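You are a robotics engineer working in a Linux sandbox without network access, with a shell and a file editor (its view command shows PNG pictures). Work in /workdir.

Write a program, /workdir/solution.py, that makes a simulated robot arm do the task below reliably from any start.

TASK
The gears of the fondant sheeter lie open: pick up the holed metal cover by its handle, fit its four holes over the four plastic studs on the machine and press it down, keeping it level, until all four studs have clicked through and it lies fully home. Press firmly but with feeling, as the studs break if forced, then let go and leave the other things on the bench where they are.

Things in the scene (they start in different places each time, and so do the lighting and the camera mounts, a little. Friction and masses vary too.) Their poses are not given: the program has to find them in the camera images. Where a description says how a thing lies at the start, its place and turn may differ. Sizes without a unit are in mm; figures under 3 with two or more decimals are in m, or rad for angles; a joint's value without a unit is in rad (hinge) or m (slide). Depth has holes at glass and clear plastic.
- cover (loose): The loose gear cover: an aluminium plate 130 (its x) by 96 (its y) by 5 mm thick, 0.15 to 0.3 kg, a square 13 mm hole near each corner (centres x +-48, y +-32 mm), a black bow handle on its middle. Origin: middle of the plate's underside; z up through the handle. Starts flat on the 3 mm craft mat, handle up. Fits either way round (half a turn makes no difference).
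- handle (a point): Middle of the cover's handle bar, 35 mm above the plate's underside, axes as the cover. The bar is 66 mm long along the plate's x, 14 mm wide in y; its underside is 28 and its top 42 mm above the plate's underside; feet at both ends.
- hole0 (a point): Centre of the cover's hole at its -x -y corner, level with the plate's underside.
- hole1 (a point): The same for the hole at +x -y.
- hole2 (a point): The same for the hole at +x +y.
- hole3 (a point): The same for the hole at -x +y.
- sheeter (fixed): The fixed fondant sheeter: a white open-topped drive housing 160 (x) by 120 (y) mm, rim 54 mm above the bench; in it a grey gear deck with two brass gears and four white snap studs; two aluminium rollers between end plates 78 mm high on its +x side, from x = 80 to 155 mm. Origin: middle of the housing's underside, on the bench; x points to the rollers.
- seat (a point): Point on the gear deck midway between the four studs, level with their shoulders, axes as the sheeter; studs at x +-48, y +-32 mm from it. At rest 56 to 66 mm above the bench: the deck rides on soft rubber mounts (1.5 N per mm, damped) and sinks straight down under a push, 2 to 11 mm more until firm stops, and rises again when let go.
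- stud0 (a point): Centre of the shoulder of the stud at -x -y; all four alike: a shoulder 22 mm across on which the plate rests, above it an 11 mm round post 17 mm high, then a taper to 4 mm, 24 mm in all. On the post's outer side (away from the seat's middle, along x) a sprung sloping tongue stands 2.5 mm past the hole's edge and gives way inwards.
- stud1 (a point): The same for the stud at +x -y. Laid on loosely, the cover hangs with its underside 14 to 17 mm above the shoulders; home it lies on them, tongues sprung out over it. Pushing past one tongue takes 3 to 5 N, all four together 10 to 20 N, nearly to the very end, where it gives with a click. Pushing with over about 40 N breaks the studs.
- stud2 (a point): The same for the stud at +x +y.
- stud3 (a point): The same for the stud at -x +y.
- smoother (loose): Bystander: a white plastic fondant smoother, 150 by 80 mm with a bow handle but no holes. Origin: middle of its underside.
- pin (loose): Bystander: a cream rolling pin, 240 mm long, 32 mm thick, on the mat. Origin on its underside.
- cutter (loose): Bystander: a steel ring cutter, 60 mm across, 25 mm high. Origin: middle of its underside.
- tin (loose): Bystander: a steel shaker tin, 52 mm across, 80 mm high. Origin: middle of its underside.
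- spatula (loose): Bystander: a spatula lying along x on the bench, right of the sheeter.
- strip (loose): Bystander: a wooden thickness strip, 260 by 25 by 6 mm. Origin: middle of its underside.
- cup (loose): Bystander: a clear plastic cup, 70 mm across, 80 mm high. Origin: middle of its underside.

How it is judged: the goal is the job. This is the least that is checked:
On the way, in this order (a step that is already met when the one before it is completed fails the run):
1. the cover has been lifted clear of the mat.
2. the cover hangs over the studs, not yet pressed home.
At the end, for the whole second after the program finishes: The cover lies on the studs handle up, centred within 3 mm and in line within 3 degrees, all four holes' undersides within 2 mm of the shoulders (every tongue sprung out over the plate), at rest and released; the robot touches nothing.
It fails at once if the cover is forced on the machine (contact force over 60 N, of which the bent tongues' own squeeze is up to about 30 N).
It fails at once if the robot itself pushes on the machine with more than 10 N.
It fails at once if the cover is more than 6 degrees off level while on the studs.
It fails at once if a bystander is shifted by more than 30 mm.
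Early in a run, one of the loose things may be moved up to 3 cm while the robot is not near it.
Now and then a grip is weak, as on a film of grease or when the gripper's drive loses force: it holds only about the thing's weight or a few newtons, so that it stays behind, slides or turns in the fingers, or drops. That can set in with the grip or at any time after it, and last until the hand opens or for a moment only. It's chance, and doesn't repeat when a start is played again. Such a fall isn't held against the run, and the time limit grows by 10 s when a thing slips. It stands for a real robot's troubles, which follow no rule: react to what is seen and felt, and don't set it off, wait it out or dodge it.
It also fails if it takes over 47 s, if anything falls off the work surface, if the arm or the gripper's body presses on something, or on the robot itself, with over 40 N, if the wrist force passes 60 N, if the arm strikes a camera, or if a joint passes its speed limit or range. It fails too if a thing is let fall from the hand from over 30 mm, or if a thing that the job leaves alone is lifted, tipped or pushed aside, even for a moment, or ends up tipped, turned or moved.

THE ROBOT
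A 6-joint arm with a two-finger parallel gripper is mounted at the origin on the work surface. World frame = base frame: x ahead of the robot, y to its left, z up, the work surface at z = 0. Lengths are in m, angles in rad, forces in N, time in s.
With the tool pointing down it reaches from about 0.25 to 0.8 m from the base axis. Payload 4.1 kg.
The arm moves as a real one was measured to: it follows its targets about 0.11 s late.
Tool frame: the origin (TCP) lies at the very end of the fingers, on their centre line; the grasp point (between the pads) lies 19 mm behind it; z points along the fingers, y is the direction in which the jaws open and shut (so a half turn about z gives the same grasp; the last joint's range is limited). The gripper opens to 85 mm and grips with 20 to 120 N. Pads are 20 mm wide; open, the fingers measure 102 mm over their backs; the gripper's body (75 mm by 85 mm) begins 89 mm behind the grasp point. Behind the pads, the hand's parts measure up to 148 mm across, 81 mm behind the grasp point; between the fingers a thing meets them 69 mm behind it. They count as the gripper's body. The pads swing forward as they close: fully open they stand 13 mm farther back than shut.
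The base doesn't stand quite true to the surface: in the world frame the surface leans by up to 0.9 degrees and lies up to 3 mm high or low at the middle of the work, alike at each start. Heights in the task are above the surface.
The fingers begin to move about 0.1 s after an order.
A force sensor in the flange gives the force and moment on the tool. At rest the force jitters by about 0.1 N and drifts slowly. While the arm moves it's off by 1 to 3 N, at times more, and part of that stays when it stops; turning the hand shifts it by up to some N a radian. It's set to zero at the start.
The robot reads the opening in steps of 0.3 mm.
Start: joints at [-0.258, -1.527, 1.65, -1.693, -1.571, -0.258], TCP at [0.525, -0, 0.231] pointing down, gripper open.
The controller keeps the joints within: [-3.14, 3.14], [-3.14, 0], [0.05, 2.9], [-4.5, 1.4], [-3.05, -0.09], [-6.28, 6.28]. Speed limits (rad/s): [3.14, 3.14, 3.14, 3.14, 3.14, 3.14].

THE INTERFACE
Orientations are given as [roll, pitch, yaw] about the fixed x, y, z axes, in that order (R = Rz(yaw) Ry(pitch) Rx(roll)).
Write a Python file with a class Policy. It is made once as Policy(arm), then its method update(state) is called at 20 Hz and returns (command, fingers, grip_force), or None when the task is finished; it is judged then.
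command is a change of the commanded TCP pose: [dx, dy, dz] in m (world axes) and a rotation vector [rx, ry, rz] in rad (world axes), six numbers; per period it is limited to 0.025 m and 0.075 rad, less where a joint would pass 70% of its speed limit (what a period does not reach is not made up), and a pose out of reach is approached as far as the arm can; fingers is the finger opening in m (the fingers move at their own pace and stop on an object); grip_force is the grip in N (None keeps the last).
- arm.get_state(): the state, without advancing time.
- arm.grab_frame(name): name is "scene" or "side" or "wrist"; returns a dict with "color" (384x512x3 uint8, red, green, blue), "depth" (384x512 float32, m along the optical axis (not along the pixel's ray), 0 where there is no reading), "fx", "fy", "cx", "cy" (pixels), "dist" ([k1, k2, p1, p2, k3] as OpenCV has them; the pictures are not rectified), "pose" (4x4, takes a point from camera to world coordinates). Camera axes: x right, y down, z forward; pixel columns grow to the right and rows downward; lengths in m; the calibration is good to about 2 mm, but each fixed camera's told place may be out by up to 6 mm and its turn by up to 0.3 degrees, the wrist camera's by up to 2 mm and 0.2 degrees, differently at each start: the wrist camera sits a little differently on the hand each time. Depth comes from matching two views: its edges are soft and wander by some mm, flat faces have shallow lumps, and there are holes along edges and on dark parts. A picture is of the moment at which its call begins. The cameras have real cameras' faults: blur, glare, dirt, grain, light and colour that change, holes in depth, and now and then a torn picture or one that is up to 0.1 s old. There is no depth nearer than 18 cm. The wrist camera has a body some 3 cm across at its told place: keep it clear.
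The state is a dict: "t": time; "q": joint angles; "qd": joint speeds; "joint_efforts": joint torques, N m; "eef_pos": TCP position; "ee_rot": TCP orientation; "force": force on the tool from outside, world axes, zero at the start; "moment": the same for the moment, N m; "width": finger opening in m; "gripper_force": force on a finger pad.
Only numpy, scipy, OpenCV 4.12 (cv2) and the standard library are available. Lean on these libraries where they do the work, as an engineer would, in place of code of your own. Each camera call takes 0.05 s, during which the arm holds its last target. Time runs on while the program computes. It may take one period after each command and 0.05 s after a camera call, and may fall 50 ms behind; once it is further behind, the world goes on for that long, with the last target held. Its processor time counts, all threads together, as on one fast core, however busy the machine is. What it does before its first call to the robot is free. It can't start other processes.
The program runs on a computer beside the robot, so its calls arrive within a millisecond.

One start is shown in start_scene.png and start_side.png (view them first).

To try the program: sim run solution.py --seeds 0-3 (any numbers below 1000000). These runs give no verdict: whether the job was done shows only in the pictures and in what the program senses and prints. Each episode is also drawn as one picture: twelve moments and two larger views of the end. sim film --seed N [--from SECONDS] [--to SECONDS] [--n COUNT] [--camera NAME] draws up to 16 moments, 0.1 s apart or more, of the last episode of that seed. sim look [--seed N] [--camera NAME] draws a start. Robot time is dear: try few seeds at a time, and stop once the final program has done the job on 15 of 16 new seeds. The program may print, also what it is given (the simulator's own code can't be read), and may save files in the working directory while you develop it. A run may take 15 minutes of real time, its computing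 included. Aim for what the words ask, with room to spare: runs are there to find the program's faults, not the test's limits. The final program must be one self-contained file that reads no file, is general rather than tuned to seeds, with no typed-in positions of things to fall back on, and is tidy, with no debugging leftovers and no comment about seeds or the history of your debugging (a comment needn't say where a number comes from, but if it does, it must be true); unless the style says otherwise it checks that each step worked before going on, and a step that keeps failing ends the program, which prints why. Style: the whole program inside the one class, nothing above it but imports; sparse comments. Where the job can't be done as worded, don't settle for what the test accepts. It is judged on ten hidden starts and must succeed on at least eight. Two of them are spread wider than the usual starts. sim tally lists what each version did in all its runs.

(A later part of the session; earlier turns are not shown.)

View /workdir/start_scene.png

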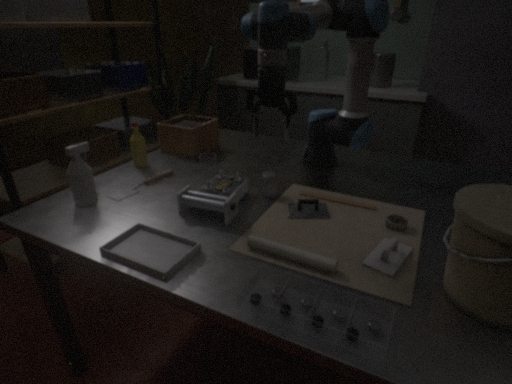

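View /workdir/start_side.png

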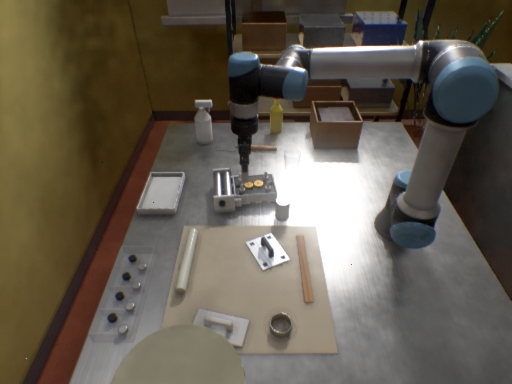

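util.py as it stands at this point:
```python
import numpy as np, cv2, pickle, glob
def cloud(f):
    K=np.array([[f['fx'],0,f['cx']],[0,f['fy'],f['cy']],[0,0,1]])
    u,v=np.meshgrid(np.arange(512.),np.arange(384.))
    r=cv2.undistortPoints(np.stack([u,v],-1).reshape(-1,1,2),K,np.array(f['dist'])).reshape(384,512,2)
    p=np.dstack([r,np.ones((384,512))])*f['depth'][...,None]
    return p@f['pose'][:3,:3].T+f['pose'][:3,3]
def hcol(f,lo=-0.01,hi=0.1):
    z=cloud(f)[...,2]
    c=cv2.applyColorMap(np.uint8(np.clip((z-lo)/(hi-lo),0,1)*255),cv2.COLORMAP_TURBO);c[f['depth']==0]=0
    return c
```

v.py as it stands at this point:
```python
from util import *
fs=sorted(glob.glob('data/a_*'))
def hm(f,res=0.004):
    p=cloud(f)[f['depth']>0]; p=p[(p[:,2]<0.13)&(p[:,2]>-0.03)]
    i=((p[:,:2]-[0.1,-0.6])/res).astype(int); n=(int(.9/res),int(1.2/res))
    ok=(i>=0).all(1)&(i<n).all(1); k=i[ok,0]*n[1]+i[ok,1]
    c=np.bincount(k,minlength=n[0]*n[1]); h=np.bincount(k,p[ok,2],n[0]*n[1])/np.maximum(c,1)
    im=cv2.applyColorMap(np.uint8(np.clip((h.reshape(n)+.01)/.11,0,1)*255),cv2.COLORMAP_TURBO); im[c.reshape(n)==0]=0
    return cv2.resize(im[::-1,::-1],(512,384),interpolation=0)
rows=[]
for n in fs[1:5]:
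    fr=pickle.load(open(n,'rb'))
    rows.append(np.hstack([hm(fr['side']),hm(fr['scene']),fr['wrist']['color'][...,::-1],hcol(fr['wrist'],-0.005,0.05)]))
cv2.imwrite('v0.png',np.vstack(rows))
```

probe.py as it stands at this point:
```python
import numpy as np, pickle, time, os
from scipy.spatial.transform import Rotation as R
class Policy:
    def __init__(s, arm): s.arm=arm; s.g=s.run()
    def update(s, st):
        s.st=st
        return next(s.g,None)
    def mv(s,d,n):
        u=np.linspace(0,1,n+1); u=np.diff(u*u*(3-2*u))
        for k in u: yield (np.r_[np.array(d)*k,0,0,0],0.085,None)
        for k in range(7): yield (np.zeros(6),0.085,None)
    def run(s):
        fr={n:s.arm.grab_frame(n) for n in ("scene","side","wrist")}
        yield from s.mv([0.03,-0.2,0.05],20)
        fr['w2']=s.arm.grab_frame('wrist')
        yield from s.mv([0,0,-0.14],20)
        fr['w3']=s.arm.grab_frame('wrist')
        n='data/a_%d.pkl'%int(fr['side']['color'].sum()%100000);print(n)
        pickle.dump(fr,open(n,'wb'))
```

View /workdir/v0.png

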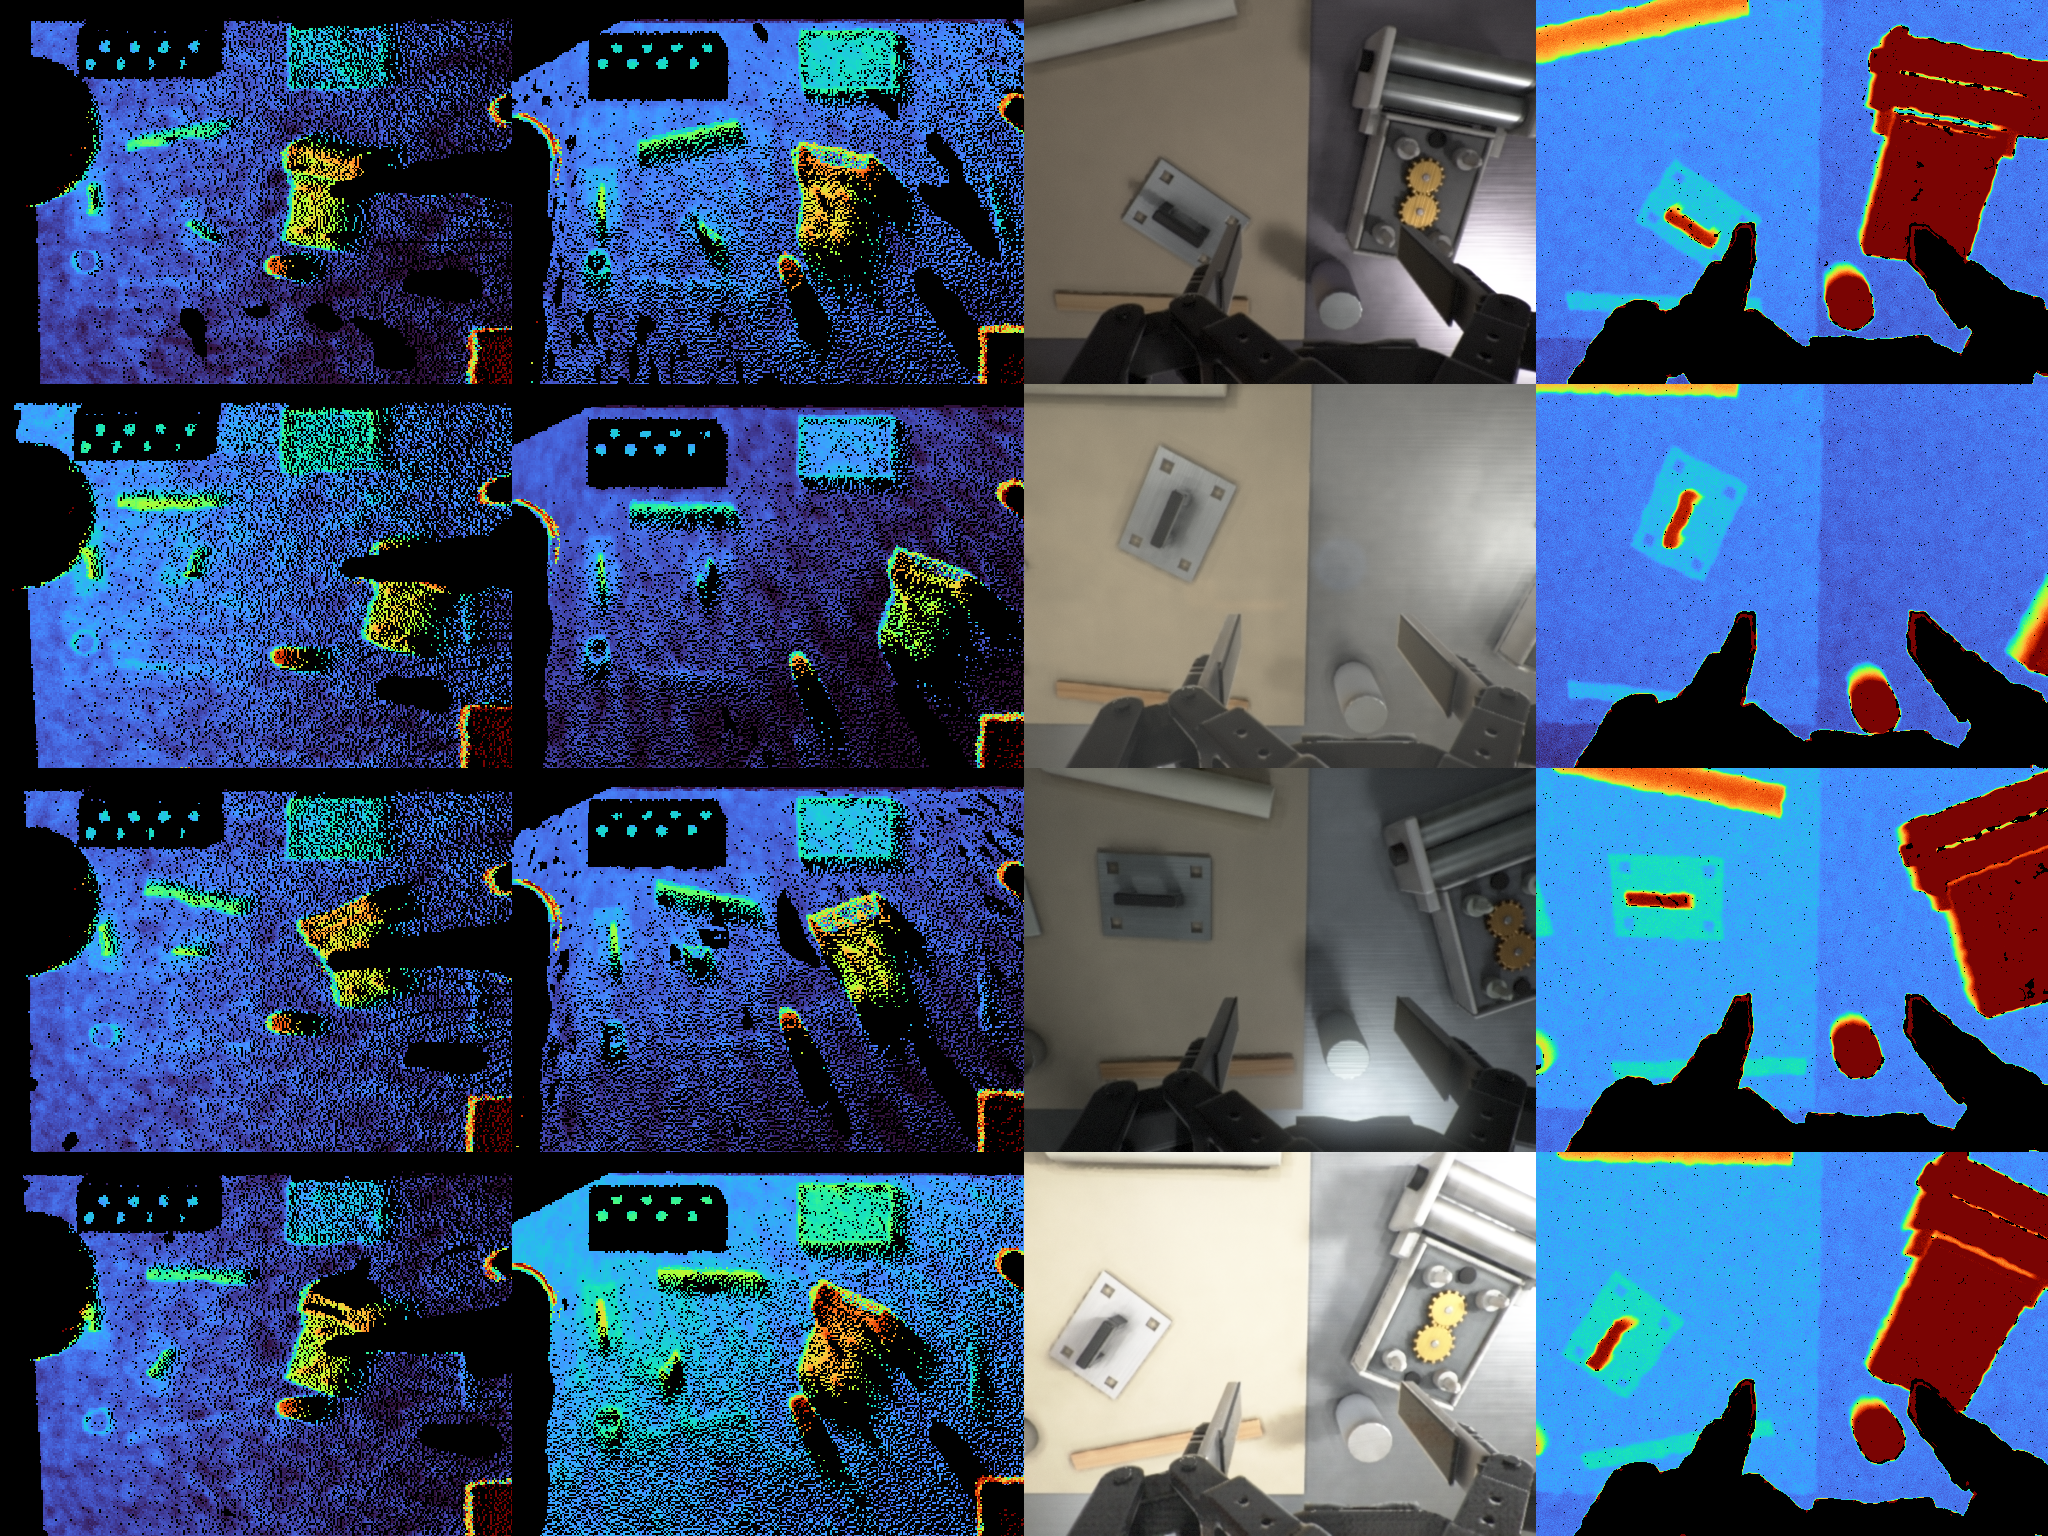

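```bash
cd /workdir; cat > v.py <<'E'
from util import *
from scipy.interpolate import griddata
fs=sorted(glob.glob('data/a_*'))
rows=[]
for n,px in ((fs[3],[(1795-1536,188),(1877-1536,158)]),(fs[4],[(1738-1536,556-384),(1818-1536,587-384)])):
    f=pickle.load(open(n,'rb'))['w3']; P=cloud(f)
    a,b=[P[v,u] for u,v in px]; print(a,b,np.linalg.norm(a-b))
    ey=(a-b)[:2]; ey/=np.linalg.norm(ey); ex=np.array([ey[1],-ey[0]]); c=(a+b)[:2]/2-0.048*ex
    X,Y=np.meshgrid(np.arange(-100,170,1/3)/1e3,np.arange(100,-100,-1/3)/1e3)
    W=c+X[...,None]*ex+Y[...,None]*ey
    p=P[f['depth']>0]; H=griddata(p[:,:2],p[:,2],W,'nearest')
    print('x prof',np.round(H[300,::15]*1e3).astype(int)); print('x prof studs',np.round(H[300-96,::6]*1e3).astype(int)); print('y prof',np.round(H[::15,600]*1e3).astype(int))
    zd=np.median(H[180:220,280:320]); print(zd)
    Q=(np.dstack([W,np.full(X.shape,zd+0.008)])-f['pose'][:3,3])@f['pose'][:3,:3]
    K=np.array([[f['fx'],0,f['cx']],[0,f['fy'],f['cy']],[0,0,1]])
    uv=cv2.projectPoints(Q.reshape(-1,3),np.zeros(3),np.zeros(3),K,f['dist'])[0].reshape(X.shape+(2,)).astype('f4')
    im=cv2.remap(f['color'],uv,None,cv2.INTER_CUBIC)[...,::-1].copy()
    for sx in(-1,1):
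        for sy in(-1,1): cv2.circle(im,(300+sx*144,300+sy*96),33,(0,0,255),1)
    cv2.rectangle(im,(60,120),(540,480),(0,0,255),1)
    rows.append(np.hstack([im,cv2.applyColorMap(np.uint8(np.clip((H-.035)/.055,0,1)*255),cv2.COLORMAP_TURBO)]))
cv2.imwrite('v0.png',np.vstack(rows))
E
python3 v.py
```

View /workdir/v0.png

```text
[ 0.56943355 -0.18143795  0.08586301] [ 0.59148729 -0.23960622  0.08645119] 0.06221142679572262
x prof [35 35 46 49 56 53 56 56 55 53 53 54 59 60 60 60 62 59 60 60 60 59 60 60
 60 60 59 54 53 52 56 56 57 57 48 56 25 60 70 72 70 71 68 47 67 71 72 72
 71 68 56 29 12  6]
x prof studs [24 24 44 44 44 44 46 46 51 53 56 56 54 56 57 60 65 68 67 74 74 76 79 82
 85 86 85 80 64 63 52 52 51 51 51 52 52 53 51 53 52 51 50 51 50 53 52 52
 51 51 51 52 51 53 53 50 52 52 52 51 52 52 50 52 52 53 56 62 65 74 78 85
 87 88 85 82 74 64 54 51 52 53 51 52 48 47 54 59 52 13 30 45 62 65 70 68
 71 72 73 73 72 72 71 71 69 67 65 55 55 13 59 67 70 69 72 72 72 71 73 71
 70 70 69 66 61 53 46 39 17 17 10  5  4  4  5]
y prof [36 53 66 78 82 76 73 72 71 73 73 71 71 72 71 72 71 72 71 72 70 72 73 72
 72 73 72 71 72 72 70 72 72 73 72 71 82 81 67 61]
0.051447578171700176
[ 0.58150961 -0.14069874  0.08710535] [ 0.5584976 -0.1982328  0.0872534] 0.06196565380646086
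x prof [ 44  44  56  56  66  74  83  91  82 105 106 121 121 133 141 143 149 155
  61  70  93  60  61 164  62  59  60  58  53  50  54  56  57  57  44  58
  24  54  68  72  72  70  68  56  28  70  72  71  72  67  57  20   8   4]
x prof studs [49 42 42 42 42 45 45 52 52 52 56 59 58 62 63 66 67 69 71 71 76 80 83 85
 86 88 87 83 65 65 56 53 52 52 53 53 53 54 52 52 52 53 53 53 53 54 53 52
 53 52 53 52 52 53 52 52 52 54 53 52 52 52 52 52 52 54 58 63 69 73 80 85
 89 88 87 84 80 74 62 52 52 53 52 52 44 48 53 56 55 15 19 30 48 59 67 68
 69 70 72 71 72 72 71 70 68 69 64 59 29 13 61 65 68 69 70 72 73 73 72 70
 73 69 69 68 64 59 42 34 28 12  7  4  5  6  5]
y prof [34 52 60 77 83 79 72 71 72 71 72 72 71 72 71 72 72 73 72 72 72 72 71 72
 71 72 73 72 71 72 73 73 70 71 72 72 82 80 71 51]
0.052525364211128966
```

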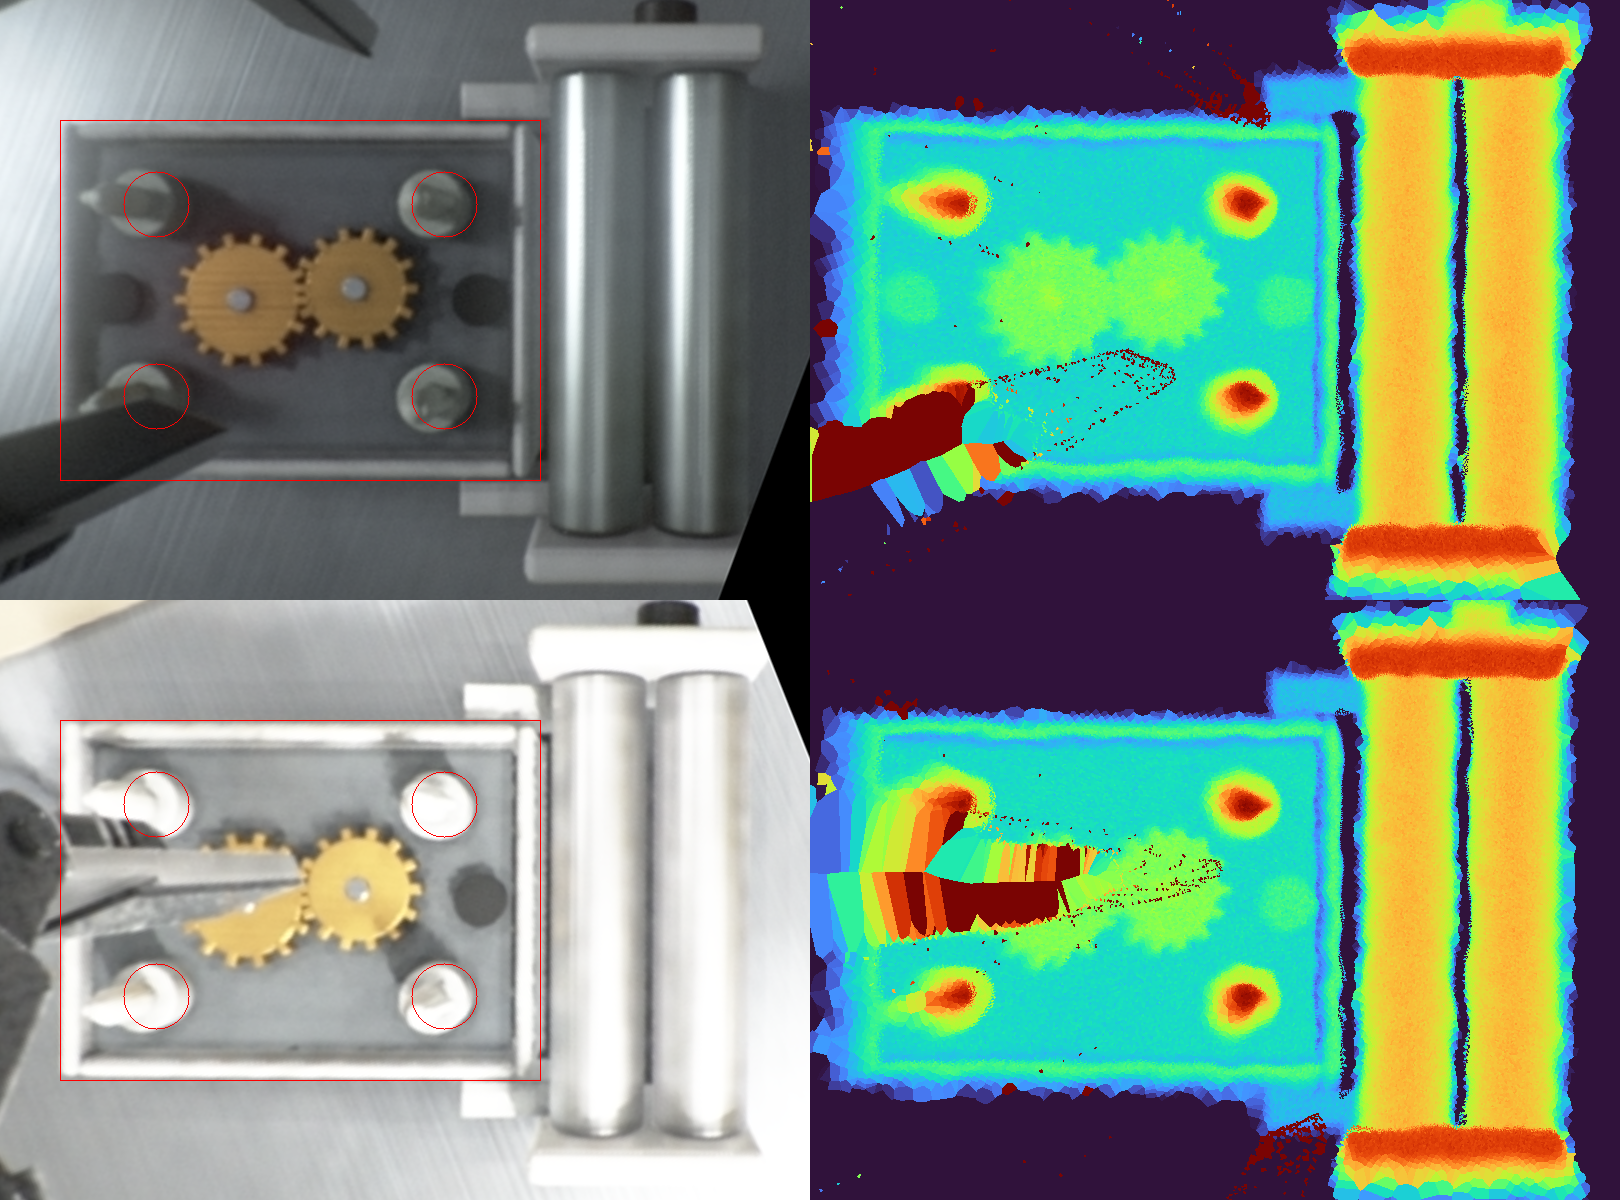

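```bash
cd /workdir; cat > t.py <<'E'
from util import *
import time
np.set_printoptions(precision=2,suppress=True)
rng=np.random.default_rng(0)
def plane(p,tol):
    p=p[rng.choice(len(p),3000)]
    A=np.c_[p[:,:2],np.ones(len(p))]
    i=rng.integers(len(p),size=(150,3))
    c=(np.linalg.pinv(A[i])@p[i,2:])[...,0]
    b=c[np.minimum(abs(A@c.T-p[:,2:]),tol).sum(0).argmin()]
    for _ in range(6):
        k=abs(A@b-p[:,2])<tol; b=np.linalg.lstsq(A[k],p[k,2])[0]
    return b,k.mean(),(A@b-p[:,2])[k].std()
for n in sorted(glob.glob('data/a_*')):
    fr=pickle.load(open(n,'rb'));print(n)
    for c in('wrist','w2','w3','side','scene'):
        f=fr[c];p=cloud(f)[f['depth']>0];p=p[(abs(p[:,2])<.025)&(np.hypot(p[:,0]-.5,p[:,1])<.5)]
        b,k,s=plane(p,.0012 if c[0]=='w' else .005); print('  ',c,np.degrees(b[:2]),'z %.1f'%(b@[.5,-.1,1]*1e3),'%.2f %.2f'%(k,s*1e3))
E
python3 t.py
```

```text
data/a_10089.pkl
   wrist [0.28 0.25] z 3.6 0.57 0.64
   w2 [0.11 0.26] z 3.7 0.60 0.65
   w3 [ 0.15 -0.06] z 2.1 0.65 0.58
   side [0.57 0.4 ] z -4.1 0.78 2.48
   scene [0.25 0.28] z 7.4 0.80 2.36
data/a_5272.pkl
   wrist [0.32 0.18] z 3.5 0.60 0.66
   w2 [0.21 0.23] z 3.4 0.62 0.65
   w3 [0.13 0.3 ] z 3.6 0.69 0.63
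   side [0.67 0.4 ] z -1.5 0.78 2.51
   scene [0.32 0.15] z 5.5 0.77 2.33
data/a_76436.pkl
   wrist [0.31 0.14] z 2.3 0.62 0.64
   w2 [0.22 0.23] z 1.7 0.58 0.65
   w3 [ 0.21 -0.17] z 1.1 0.68 0.59
   side [0.88 0.38] z 5.8 0.78 2.52
   scene [0.4  0.61] z -4.7 0.73 2.33
data/a_9117.pkl
   wrist [0.21 0.3 ] z 4.9 0.58 0.65
   w2 [0.14 0.25] z 5.4 0.56 0.65
   w3 [ 0.16 -0.06] z 3.8 0.64 0.58
   side [0.46 0.17] z 2.4 0.80 2.43
   scene [0.54 0.45] z 0.4 0.76 2.32
data/a_94796.pkl
   wrist [0.32 0.33] z 5.1 0.58 0.66
   w2 [0.17 0.4 ] z 5.4 0.62 0.64
   w3 [0.15 0.46] z 5.5 0.66 0.63
   side [0.36 0.41] z -1.3 0.78 2.43
   scene [0.18 0.46] z 12.9 0.83 2.32
data/a_94833.pkl
   wrist [0.28 0.33] z 5.9 0.59 0.65
   w2 [0.12 0.33] z 6.7 0.56 0.66
   w3 [ 0.19 -0.03] z 4.8 0.65 0.58
   side [ 0.6  -0.11] z 7.8 0.82 2.38
   scene [0.48 0.16] z 1.1 0.75 2.33
```

```bash
cd /workdir; cat > solution.py <<'E'
import cv2
import numpy as np
from scipy import ndimage
from scipy.spatial.transform import Rotation


class Policy:
    """Fits the gear cover on the sheeter's four snap studs.

    Poses are 4x4 matrices in the world frame. The "hand" frame is the tool frame turned z up.
    Each step is a generator that yields one command per period.
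    """

    DT = 0.05
    FLIP = np.diag([1.0, -1.0, -1.0])
    STUDS = np.array([[-0.048, -0.032], [0.048, -0.032], [0.048, 0.032], [-0.048, 0.032]])
    PLATE_HALF = np.array([0.065, 0.048])
    PLATE_THICKNESS = 0.005
    HOLE_HALF = 0.0065
    HANDLE_TOP = 0.042
    STUD_HEIGHT = 0.024
    TIP_HEIGHT = 0.014  # fingertips above the plate's underside when gripping
    OPEN, AJAR = 0.085, 0.05
    GRIP_FORCE = 100.0
    PRESS_FORCE = 26.0
    FAR_VIEW, NEAR_VIEW = 0.45, 0.32
    TRIES = 4

    def __init__(self, arm):
        self.arm = arm
        self.rng = np.random.default_rng(0)
        self.rays = {}
        self.bench = np.zeros(3)  # z = bench . (x, y, 1)
        self.fingers = self.OPEN
        self.state = self.target = self.camera_in_hand = None
        self.seat = self.held = None
        self.job = self.run()

    def update(self, state):
        self.state = state
        try:
            return next(self.job, None)
        except RuntimeError as reason:
            print(f"Giving up: {reason}")
            return None

    def say(self, text):
        print(f"{self.state['t']:5.1f} s: {text}")

    # ---- geometry ----

    @staticmethod
    def pose(position=(0, 0, 0), yaw=0.0, slope=(0, 0)):
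        out = np.eye(4)
        lean = Rotation.align_vectors([[-slope[0], -slope[1], 1]], [[0, 0, 1]])[0]
        out[:3, :3] = (lean * Rotation.from_euler("z", yaw)).as_matrix()
        out[:3, 3] = position
        return out

    @staticmethod
    def apply(pose, points):
        return points @ pose[:3, :3].T + pose[:3, 3]

    @staticmethod
    def local(pose, points):
        return (points - pose[:3, 3]) @ pose[:3, :3]

    @staticmethod
    def yaw(pose):
        return np.arctan2(pose[1, 0], pose[0, 0])

    @staticmethod
    def tilt(pose):
        return np.degrees(np.arccos(np.clip(pose[2, 2], -1, 1)))

    @staticmethod
    def raised(pose, height):
        out = pose.copy()
        out[:3, 3] += height * pose[:3, 2]
        return out

    def facing(self, pose, yaw):
        """The pose or its half turn, whichever is nearer to yaw."""
        return pose if np.cos(self.yaw(pose) - yaw) >= 0 else pose @ self.pose(yaw=np.pi)

    def hand(self):
        out = np.eye(4)
        out[:3, :3] = Rotation.from_euler("xyz", self.state["ee_rot"]).as_matrix() @ self.FLIP
        out[:3, 3] = self.state["eef_pos"]
        return out

    def fit_plane(self, points, tolerance):
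        """RANSAC fit of z = plane . (x, y, 1)."""
        points = points[self.rng.integers(len(points), size=2500)]
        basis, z = np.c_[points[:, :2], np.ones(len(points))], points[:, 2]
        picks = self.rng.integers(len(points), size=(150, 3))
        planes = (np.linalg.pinv(basis[picks]) @ z[picks, None])[..., 0]
        plane = planes[np.minimum(abs(planes @ basis.T - z), tolerance).sum(1).argmin()]
        for _ in range(4):
            near = abs(basis @ plane - z) < tolerance
            plane = np.linalg.lstsq(basis[near], z[near], rcond=None)[0]
        return plane

    # ---- motion ----

    def step(self, pose):
        shift = pose[:3, 3] - self.target[:3, 3]
        turn = Rotation.from_matrix(pose[:3, :3] @ self.target[:3, :3].T).as_rotvec()
        self.target = pose
        return np.r_[shift, turn], self.fingers, self.GRIP_FORCE

    def wait(self, seconds):
        for _ in range(round(seconds / self.DT)):
            yield self.step(self.target)

    def move(self, goal, speed=0.3, settle=0.3):
        start = self.target
        shift = goal[:3, 3] - start[:3, 3]
        turn = Rotation.from_matrix(goal[:3, :3] @ start[:3, :3].T).as_rotvec()
        seconds = 0.3 + max(np.linalg.norm(shift) / speed, np.linalg.norm(turn) / 0.9)
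        for s in np.linspace(0, 1, int(seconds / self.DT) + 1)[1:]:
            s = s * s * (3 - 2 * s)
            pose = start.copy()
            pose[:3, :3] = Rotation.from_rotvec(s * turn).as_matrix() @ start[:3, :3]
            pose[:3, 3] += s * shift
            yield self.step(pose)
        yield from self.wait(settle)

    def view_from(self, spot, yaw, height):
        """Brings the wrist camera over a spot, with the fingers clear of the line of sight."""
        goal = self.pose([spot[0], spot[1], height], yaw, self.bench)
        goal[:3, 3] = self.apply(goal, [0.012, 0, 0] - self.camera_in_hand)
        yield from self.move(goal, settle=0.4)

    # ---- vision ----

    def look(self, name="wrist"):
        view = dict(self.arm.grab_frame(name))
        view["K"] = np.array([[view["fx"], 0, view["cx"]], [0, view["fy"], view["cy"]], [0, 0, 1]])
        view["dist"], view["pose"] = np.asarray(view["dist"], float), np.asarray(view["pose"], float)
        if name not in self.rays:
            pixels = np.indices(view["depth"].shape, float)[::-1].reshape(2, -1).T
            rays = cv2.undistortPoints(pixels[:, None].copy(), view["K"], view["dist"])[:, 0]
            self.rays[name] = np.c_[rays, np.ones(len(rays))]
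        depth = view["depth"].ravel()
        seen = depth > 0
        view["points"] = self.apply(view["pose"], self.rays[name][seen] * depth[seen, None])
        return view

    def bench_plane(self, view, tolerance):
        points = view["points"]
        low = (abs(points[:, 2]) < 0.025) & (np.hypot(points[:, 0], points[:, 1]) < 0.9)
        return self.fit_plane(points[low], tolerance) if low.sum() > 500 else self.bench

    def height_map(self, points, cell):
        """Mean height above the bench, indexed [y, x] and NaN where unseen, and the first cell's place."""
        height = points[:, 2] - points[:, :2] @ self.bench[:2] - self.bench[2]
        keep = (height > -0.03) & (height < 0.16) & (np.hypot(points[:, 0], points[:, 1]) < 1.0)
        cells = np.round(points[keep, :2] / cell).astype(int)
        if not len(cells):
            raise RuntimeError("the camera gives no depth")
        first = cells.min(0)
        nx, ny = cells.max(0) - first + 1
        index = (cells - first) @ [1, nx]
        with np.errstate(invalid="ignore"):
            heights = np.bincount(index, height[keep], nx * ny) / np.bincount(index, None, nx * ny)
        return heights.reshape(ny, nx), first * cell

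    def match_sheeter(self, points):
        """Rough pose of the sheeter from its T-shaped footprint, or None."""
        cell, half = 0.005, 42
        heights, corner = self.height_map(points, cell)
        votes = np.where((heights > 0.036) & (heights < 0.1), 1, -1) * np.isfinite(heights)
        y, x = np.mgrid[-half:half + 1, -half:half + 1] * cell
        body = ((abs(x) < 0.081) & (abs(y) < 0.061)) | ((abs(x - 0.118) < 0.038) & (abs(y) < 0.091))
        shape = np.float32(2.0 * body - ndimage.binary_dilation(body, iterations=5))
        best, found = 0.35 * abs(shape).sum(), None
        for degrees in range(0, 360, 6):
            turn = cv2.getRotationMatrix2D((half, half), -degrees, 1)
            scores = cv2.filter2D(np.float32(votes), -1, cv2.warpAffine(shape, turn, shape.shape),
                                  borderType=cv2.BORDER_CONSTANT)
            _, score, _, at = cv2.minMaxLoc(scores)
            if score > best:
                best, found = score, self.pose([*(corner + np.array(at) * cell), 0], np.radians(degrees))
        return found

    def fit_seat(self, view, guess):
        """Pose of the seat from the four studs' peaks in depth, or None."""
        frame = self.pose([*guess[:2, 3], 0], self.yaw(guess), self.bench)
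        points = self.local(frame, view["points"])
        points = points[(abs(points[:, :2]) < [0.07, 0.053]).all(1) & (abs(points[:, 2] - 0.07) < 0.035)]
        tips = []
        for centre in self.STUDS:
            for radius in (0.02, 0.012):
                near = points[np.linalg.norm(points[:, :2] - centre, axis=1) < radius]
                if len(near) < 100:
                    return None
                top = np.sort(near[:, 2])[-12:].mean()
                weights = np.clip(near[:, 2] - top + 0.016, 0, 0.008)
                centre = np.average(near[:, :2], 0, weights)
            tips.append([*centre, top])
        tips = np.array(tips)
        middle = tips[:, :2].mean(0)
        seen, model = (tips[:, :2] - middle) @ [1, 1j], self.STUDS @ [1, 1j]
        yaw = np.angle(np.vdot(model, seen))
        if abs(seen - model * np.exp(1j * yaw)).max() > 0.003 or np.ptp(tips[:, 2]) > 0.008:
            return None
        return frame @ self.pose([*middle, np.median(tips[:, 2]) - self.STUD_HEIGHT], yaw)

    def handles(self, view):
        """Rough cover poses: one for each ridge in the height map that has the handle's size."""
        cell = 0.002
        heights, corner = self.height_map(view["points"], cell)
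        gap, nearest = ndimage.distance_transform_edt(np.isnan(heights), return_indices=True)
        heights = cv2.medianBlur(np.float32(heights[tuple(nearest)]), 3)
        ridges = cv2.morphologyEx(heights, cv2.MORPH_TOPHAT, np.ones((19, 19), np.uint8))
        labels, _ = ndimage.label((ridges > 0.024) & (gap < 2))
        for rows, columns in ndimage.value_indices(labels, ignore_value=0).values():
            centre, size, degrees = cv2.minAreaRect(np.float32(np.c_[columns, rows]))
            if 0.045 < max(size) * cell < 0.09 and 0.006 < min(size) * cell < 0.035:
                spot = corner + np.array(centre) * cell
                top = np.percentile(heights[rows, columns], 65) + self.bench @ [*spot, 1]
                yield self.pose([*spot, top - self.HANDLE_TOP], np.radians(degrees + 90 * (size[1] > size[0])))

    def fit_plate(self, view, guess):
        """Shifts and leans a cover pose onto the plate's face as seen in depth, or None."""
        points = self.local(self.raised(guess, self.PLATE_THICKNESS), view["points"])
        x, y, z = abs(points).T
        face = points[(x < 0.058) & (y > 0.014) & (y < 0.041) & (z < 0.03)
                      & (np.hypot(x - 0.048, y - 0.032) > 0.013)]
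        if len(face) < 300:
            return None
        plane = self.fit_plane(face, 0.0015)
        leaned = self.pose([0, 0, plane[2] + self.HANDLE_TOP], 0, plane)
        return guess @ self.raised(leaned, -self.HANDLE_TOP)

    def fit_edges(self, view, guess, reach, swing, blur):
        """Slides and turns a cover pose in its plane until rim and holes lie on the picture's edges."""
        cell, half = 0.0005, 190
        y, x = np.mgrid[-half:half + 1:10, -half:half + 1:10] * cell
        grid = np.stack([x, y, np.full_like(x, self.PLATE_THICKNESS)], -1).reshape(-1, 3)
        grid = self.local(view["pose"], self.apply(guess, grid))
        pixels = cv2.projectPoints(grid, np.zeros(3), np.zeros(3), view["K"], view["dist"])[0]
        pixels = cv2.warpAffine(np.float32(pixels).reshape(*x.shape, 2), 10 * np.eye(2, 3), (2 * half + 1,) * 2)
        image = cv2.remap(np.float32(view["color"]), pixels, None, cv2.INTER_LINEAR,
                          borderMode=cv2.BORDER_REPLICATE)
        image = cv2.GaussianBlur(image, (0, 0), blur / cell)
        yaws, shifts = np.radians(np.linspace(-swing, swing, 31)), np.linspace(-reach, reach, 31)
        scores = []
        for axis, (normal, along) in enumerate([(1, 1j), (1j, 1)]):
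            strength = np.sqrt(np.linalg.norm(cv2.Sobel(image, -1, 1 - axis, axis), axis=2))
            sides = np.array([[-1], [1]]) * normal
            rim = sides * self.PLATE_HALF[axis] + np.linspace(-0.9, 0.9, 30) * along * self.PLATE_HALF[1 - axis]
            hole = (sides + np.linspace(-0.6, 0.6, 5) * along) * self.HOLE_HALF
            model = np.r_[rim.ravel(), np.add.outer(self.STUDS @ [1, 1j], hole).ravel()]
            at = (np.exp(1j * yaws)[:, None, None] * model + shifts[:, None] * normal) / cell
            scores.append(ndimage.map_coordinates(strength, [at.imag + half, at.real + half], order=1).mean(2))
        best = (scores[0].max(1) + scores[1].max(1)).argmax()
        return guess @ self.pose([shifts[s[best].argmax()] for s in scores] + [0], yaws[best])

    def is_cover(self, view, pose):
        """Whether depth shows a flat face that reaches the plate's outline and ends there."""
        points = self.local(self.raised(pose, self.PLATE_THICKNESS), view["points"])
        points = points[(abs(points[:, :2]) < 0.1).all(1)]
        beyond = (abs(points[:, :2]) - self.PLATE_HALF).max(1)
        flush = abs(points[:, 2]) < 0.002
        inside, outside = abs(beyond + 0.006) < 0.003, abs(beyond - 0.006) < 0.003
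        return (inside.sum() > 300 and flush[inside].mean() > 0.6
                and flush[outside].sum() < 0.2 * flush[inside].sum())

    def detect_cover(self, view):
        for guess in self.handles(view):
            pose = self.fit_plate(view, guess)
            if pose is not None:
                pose = self.fit_plate(view, self.fit_edges(view, pose, 0.012, 15, 0.0015))
            if pose is not None:
                pose = self.fit_edges(view, pose, 0.003, 2, 0.0007)
                if self.is_cover(view, pose):
                    return pose
        return None

    def cover_in_hand(self, expected):
        view, hand = self.look(), self.hand()
        pose = self.fit_plate(view, hand @ expected)
        if pose is None:
            return None
        pose = self.fit_edges(view, pose, 0.008, 4, 0.0012)
        return np.linalg.inv(hand) @ self.fit_edges(view, pose, 0.002, 1.5, 0.0007)

    # ---- the job ----

    def find_seat(self):
        points = []
        for name in ("side", "scene"):
            view = self.look(name)
            plane = self.bench_plane(view, 0.005)
            view["points"][:, 2] -= view["points"][:, :2] @ plane[:2] + plane[2]
            points.append(view["points"])
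        guess = self.match_sheeter(np.vstack(points))
        if guess is None:
            raise RuntimeError("the sheeter is not in sight")
        for _ in range(self.TRIES):
            yield from self.view_from(guess[:2, 3], self.yaw(self.facing(guess, 0)), self.FAR_VIEW)
            view = self.look()
            self.bench = self.bench_plane(view, 0.0012)
            closer = self.match_sheeter(view["points"])
            guess = self.facing(guess if closer is None else closer, 0)
            yield from self.view_from(guess[:2, 3], self.yaw(guess), self.NEAR_VIEW)
            fits = [self.fit_seat(self.look(), guess) for _ in range(4)]
            fits = [fit for fit in fits if fit is not None]
            if len(fits) >= 2:
                return self.pose(np.median([fit[:3, 3] for fit in fits], 0),
                                 np.median([self.yaw(fit) for fit in fits]), self.bench)
        raise RuntimeError("the four studs could not be made out")

    def run(self):
        self.target = self.hand()
        view = self.look()
        self.camera_in_hand = self.local(self.target, view["pose"][:3, 3])
        cover = self.detect_cover(view)
        self.seat = yield from self.find_seat()
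        print('seat',self.seat, cover)
        cover = self.facing(cover, self.yaw(self.seat))
        yield from self.view_from(cover[:2, 3], self.yaw(cover), self.NEAR_VIEW)
        cover = self.facing(self.detect_cover(self.look()), self.yaw(cover))
        print('cover',cover)
        self.fingers = self.AJAR
        grasp = self.raised(self.pose(cover[:3,3], self.yaw(cover), self.bench), self.TIP_HEIGHT)
        yield from self.move(self.raised(grasp,0.045), settle=0)
        yield from self.move(grasp, 0.12, 0.15)
        self.fingers=0
        yield from self.wait(0.9)
        yield from self.move(self.raised(grasp,0.02))
        e=self.pose([0,0,-self.TIP_HEIGHT])
        print(self.cover_in_hand(e))
        yield from self.move(self.raised(grasp,0.105),settle=0)
        yield from self.move(self.raised(self.seat,0.04+self.TIP_HEIGHT))
        self.held=self.cover_in_hand(e); print(self.held)
        self.held=self.pose(self.held[:3,3],self.yaw(self.held))
        yield from self.move(self.raised(self.seat,0.029)@np.linalg.inv(self.held))
        f0=self.state['force'].copy()
        n=0
        for i in range(300):
            f=(self.state['force']-f0)[2]
            yield self.step(self.raised(self.target,-np.clip((self.PRESS_FORCE-f)*0.0005,-0.01,0.008)*self.DT))
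            n+=f>23
            if n>20: break
        yield from self.move(self.raised(self.target,0.002))
        self.fingers=self.AJAR
        yield from self.wait(0.8)
        yield from self.move(self.raised(self.target,0.06),settle=0)
        self.fingers=self.OPEN
        yield from self.view_from(self.seat[:2,3],self.yaw(self.seat),self.NEAR_VIEW+0.02)
        c=self.detect_cover(self.look())
        print(None if c is None else np.linalg.inv(self.seat)@c)
E
cat > mk.sh <<'E'
#!/bin/bash
# builds dbg.py = solution + recorder
sed 's/^class Policy:/class Base:/' solution.py > dbg.py
cat >> dbg.py <<'P'

import pickle, traceback
class Policy(Base):
    def __init__(s, arm):
        np.set_printoptions(precision=4,suppress=True,linewidth=150)
        s.frames=[]; s.log=[]; super().__init__(arm)
    def look(s,name='wrist'):
        v=super().look(name); s.frames.append((name,s.state,{k:x for k,x in v.items() if k!='points'})); return v
    def update(s,st):
        try: r=super().update(st)
        except Exception: print(traceback.format_exc()); r=None
        s.log.append((st,s.target,s.fingers,s.held))
        if r is None:
            n='data/r_%d.pkl'%int(s.frames[0][2]['color'].sum()%100000); print(n)
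            pickle.dump(dict(frames=s.frames,log=s.log,seat=s.seat,bench=s.bench),open(n,'wb'))
        return r
P
E
chmod +x mk.sh
cat > off.py <<'E'
from util import *
import time
from solution import Policy
np.set_printoptions(precision=2,suppress=True,linewidth=170)
class A:
    def grab_frame(s,n): return s.f
def mkview(p,f,name='wrist'):
    p.arm.f=f; return p.look(name)
def show(T): return None if T is None else (T[:3,3]*1e3,round(float(np.degrees(Policy.yaw(T))),2),np.degrees(T[2,:2]))
if __name__=='__main__':
  for n in sorted(glob.glob('data/a_*')):
    fr=pickle.load(open(n,'rb')); p=Policy(A()); t=time.process_time()
    v=mkview(p,fr['wrist']); print(n,'cover',show(p.detect_cover(v)),time.process_time()-t,[show(h) for h in p.handles(v)])
    t=time.process_time();print(' coarse',show(p.match_sheeter(np.vstack([mkview(p,fr[c],c)['points'] for c in('side','scene')]))),time.process_time()-t)
    v=mkview(p,fr['w2']);p.bench=p.bench_plane(v,.0012);g=p.match_sheeter(v['points']);print(' w2',show(g),show(p.fit_seat(v,g)),show(p.fit_seat(mkview(p,fr['w3']),g)))
E
python3 off.py
```

```text
data/a_10089.pkl cover (array([507.12, 213.6 ,   5.04]), 17.64, array([ 0.25, -0.2 ])) 0.49301841 [(array([ 637.57, -157.75,   38.18]), 150.26, array([0., 0.])), (array([505.23, 218.18,   0.73]), 15.64, array([0., 0.]))]
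 coarse (array([ 495., -200.,    0.]), -18.0, array([0., 0.])) 0.72583094
 w2 (array([ 490., -195.,    0.]), -18.0, array([0., 0.])) (array([ 494.68, -191.24,   63.52]), -19.25, array([0.04, 0.27])) (array([ 497.63, -190.73,   64.55]), -19.83, array([0.03, 0.27]))
data/a_5272.pkl cover (array([458.61, 138.89,   4.7 ]), 53.6, array([-0.03, -0.21])) 0.7162582200000003 [(array([ 600. , -154. ,   28.7]), 90.0, array([0., 0.])), (array([ 640.15, -148.47,   29.2 ]), 74.05, array([0., 0.])), (array([455.  , 142.  ,   1.22]), 54.46, array([0., 0.]))]
 coarse (array([ 505., -140.,    0.]), -6.0, array([0., 0.])) 0.7478209700000003
 w2 (array([ 500., -130.,    0.]), -12.0, array([0., 0.])) (array([ 502.9 , -133.48,   63.76]), -9.65, array([0.18, 0.27])) None
data/a_76436.pkl cover (array([566.03, 143.99,   4.02]), 152.39, array([-0.47,  0.22])) 0.31783046999999964 [(array([565.16, 146.46,   3.4 ]), 151.39, array([0., 0.]))]
 coarse (array([ 440., -335.,    0.]), -24.0, array([0., 0.])) 0.6829588600000003
 w2 (array([ 445., -345.,    0.]), -18.0, array([0., 0.])) (array([ 449.67, -336.63,   59.84]), -19.78, array([ 0.2 , -0.09])) None
data/a_9117.pkl cover (array([569.96, 167.28,   7.12]), 87.09, array([-0.28, -0.08])) 0.3031830600000003 [(array([569.05, 169.94,   6.58]), 86.82, array([0., 0.]))]
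 coarse (array([ 535., -230.,    0.]), 18.0, array([0., 0.])) 0.71545375
 w2 (array([ 530., -230.,    0.]), 18.0, array([0., 0.])) (array([ 532.64, -228.58,   62.11]), 20.57, array([0.25, 0.17])) None
data/a_94796.pkl cover (array([502.59, 229.35,   7.  ]), 141.31, array([-0.39, -0.14])) 0.4623863299999993 [(array([ 662.6 , -121.8 ,   40.25]), 153.43, array([0., 0.])), (array([501.73, 233.94,   6.06]), 142.31, array([0., 0.]))]
 coarse (array([ 525., -155.,    0.]), -18.0, array([0., 0.])) 0.70476676
 w2 (array([ 520., -150.,    0.]), -24.0, array([0., 0.])) (array([ 523.04, -150.61,   62.7 ]), -21.87, array([0.1 , 0.49])) (array([ 524.83, -151.19,   64.28]), -22.24, array([0.1 , 0.49]))
data/a_94833.pkl cover (array([508.26,  94.08,   8.36]), 103.04, array([-0.01, -0.27])) 0.7972850660000006 [(array([ 588.21, -211.58,   31.06]), 92.12, array([0., 0.])), (array([ 552.31, -209.71,   31.11]), 93.81, array([0., 0.])), (array([ 563.6 , -145.96,   40.98]), 7.43, array([0., 0.])), (array([506.71,  96.18,   7.68]), 104.04, array([0., 0.]))]
 coarse (array([ 450., -230.,    0.]), 0.0, array([0., 0.])) 0.7052324100000007
 w2 (array([ 445., -235.,    0.]), 6.0, array([0., 0.])) (array([ 452.46, -232.33,   65.45]), 3.54, array([0.04, 0.25])) None
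```

```bash
cd /workdir; sed -i 's/^        self.arm = arm$/        cv2.setNumThreads(1)\n        self.arm = arm/' solution.py; OPENBLAS_NUM_THREADS=1 python3 -m cProfile -s tottime off.py | grep -A16 tottime; ./mk.sh; sim run dbg.py --seeds 0-2
```

```text
   ncalls  tottime  percall  cumtime  percall filename:lineno(function)
      720    1.675    0.002    1.675    0.002 {filter2D}
     1548    0.267    0.000    0.267    0.000 {method 'reduce' of 'numpy.ufunc' objects}
       18    0.219    0.012    0.219    0.012 {undistortPoints}
       24    0.122    0.005    0.217    0.009 solution.py:156(height_map)
       52    0.105    0.002    0.105    0.002 {built-in method scipy.ndimage._nd_image.geometric_transform}
       30    0.099    0.003    0.410    0.014 solution.py:138(look)
       77    0.066    0.001    0.066    0.001 solution.py:65(local)
       56    0.048    0.001    0.048    0.001 solution.py:61(apply)
       26    0.042    0.002    0.143    0.006 solution.py:226(fit_plate)
      746    0.042    0.000    0.042    0.000 {warpAffine}
      542    0.035    0.000    0.038    0.000 _index_tricks_impl.py:344(__getitem__)
       26    0.035    0.001    0.356    0.014 solution.py:238(fit_edges)
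       32    0.034    0.001    0.067    0.002 solution.py:93(fit_plane)
       12    0.030    0.002    0.030    0.002 {built-in method scipy.ndimage._nd_image.euclidean_feature_transform}
       26    0.028    0.001    0.028    0.001 {GaussianBlur}
      380    0.028    0.000    0.028    0.000 {built-in method marshal.loads}
seed 0: ran (21.07 s, 0.42 s of it while the program computed)
  peaks (forces smoothed over 0.04 s; joint_speed as a share of its limit): {'wrist_N': 26.22, 'joint_speed': 0.34}
  printed:
    seat [[ 0.9262  0.377  -0.0062  0.5228]
     [-0.377   0.9262 -0.0074 -0.1499]
     [ 0.003   0.0092  1.      0.0642]
     [ 0.      0.      0.      1.    ]] [[-0.7783 -0.6278 -0.0063  0.5027]
     [ 0.6278 -0.7784 -0.0008  0.2292]
     [-0.0044 -0.0046  1.      0.007 ]
     [ 0.      0.      0.      1.    ]]
    cover [[ 0.7793  0.6267 -0.0044  0.5065]
     [-0.6267  0.7793  0.0018  0.2137]
     [ 0.0045  0.0014  1.      0.0072]
     [ 0.      0.      0.      1.    ]]
    [[ 1.      0.0006 -0.0049 -0.0001]
     [-0.0006  1.      0.0049 -0.001 ]
     [ 0.0049 -0.0049  1.     -0.0148]
     [ 0.      0.      0.      1.    ]]
    [[ 1.     -0.0035 -0.0035  0.    ]
     [ 0.0035  1.      0.0046 -0.0011]
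     [ 0.0035 -0.0047  1.     -0.0149]
     [ 0.      0.      0.      1.    ]]
    [[-1.     -0.006   0.001  -0.0004]
     [ 0.006  -0.9999  0.0093 -0.0004]
     [ 0.001   0.0093  1.     -0.0016]
     [ 0.      0.      0.      1.    ]]
    data/r_48435.pkl
seed 1: ran (21.33 s, 0.43 s of it while the program computed)
  peaks (forces smoothed over 0.04 s; joint_speed as a share of its limit): {'wrist_N': 26.15, 'joint_speed': 0.36}
  printed:
    seat [[ 0.9348 -0.3552 -0.0028  0.532 ]
     [ 0.3552  0.9348  0.0009 -0.229 ]
     [ 0.0023 -0.0019  1.      0.0633]
     [ 0.      0.      0.      1.    ]] [[ 0.05   -0.9987 -0.0041  0.5699]
     [ 0.9987  0.0499  0.0072  0.1673]
     [-0.007  -0.0044  1.      0.0071]
     [ 0.      0.      0.      1.    ]]
    cover [[ 0.0545 -0.9985 -0.0049  0.5936]
     [ 0.9985  0.0544  0.0036  0.1556]
     [-0.0033 -0.0051  1.      0.0076]
     [ 0.      0.      0.      1.    ]]
    [[ 1.     -0.007   0.0053  0.0006]
     [ 0.007   1.      0.0037  0.001 ]
     [-0.0053 -0.0036  1.     -0.0146]
     [ 0.      0.      0.      1.    ]]
    [[ 1.      0.0052  0.0028  0.0005]
     [-0.0052  1.      0.0041  0.0012]
     [-0.0028 -0.0041  1.     -0.0146]
     [ 0.      0.      0.      1.    ]]
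    [[ 1.     -0.0073  0.0001 -0.0004]
     [ 0.0073  1.      0.0017 -0.0003]
     [-0.0001 -0.0017  1.     -0.002 ]
     [ 0.      0.      0.      1.    ]]
    data/r_12104.pkl
seed 2: ran (22.38 s, 0.43 s of it while the program computed)
  peaks (forces smoothed over 0.04 s; joint_speed as a share of its limit): {'wrist_N': 26.23, 'joint_speed': 0.32}
  printed:
    seat [[ 0.9471  0.3209 -0.0026  0.4501]
     [-0.3209  0.9471  0.0011 -0.337 ]
     [ 0.0028 -0.0002  1.      0.0602]
     [ 0.      0.      0.      1.    ]] [[-0.8872 -0.4614 -0.0014  0.566 ]
     [ 0.4613 -0.8872  0.0065  0.144 ]
     [-0.0043  0.0051  1.      0.004 ]
     [ 0.      0.      0.      1.    ]]
    cover [[ 0.8866  0.4626 -0.0044  0.581 ]
     [-0.4625  0.8866  0.007   0.1551]
     [ 0.0072 -0.0042  1.      0.0052]
     [ 0.      0.      0.      1.    ]]
    [[ 1.      0.     -0.0018  0.0001]
     [ 0.      1.      0.0039 -0.0007]
     [ 0.0018 -0.0039  1.     -0.0139]
     [ 0.      0.      0.      1.    ]]
    [[ 1.      0.0017 -0.0026  0.0001]
     [-0.0017  1.      0.0025 -0.0008]
     [ 0.0026 -0.0025  1.     -0.0139]
     [ 0.      0.      0.      1.    ]]
    [[-1.      0.0026 -0.002  -0.0004]
     [-0.0026 -1.      0.0011 -0.0008]
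     [-0.002   0.0012  1.     -0.0017]
     [ 0.      0.      0.      1.    ]]
    data/r_38591.pkl
seed 0 drawn, picture: /workdir/pics/film_10_0.png
seed 1 drawn, picture: /workdir/pics/film_10_1.png
seed 2 drawn, picture: /workdir/pics/film_10_2.png
3 run
```

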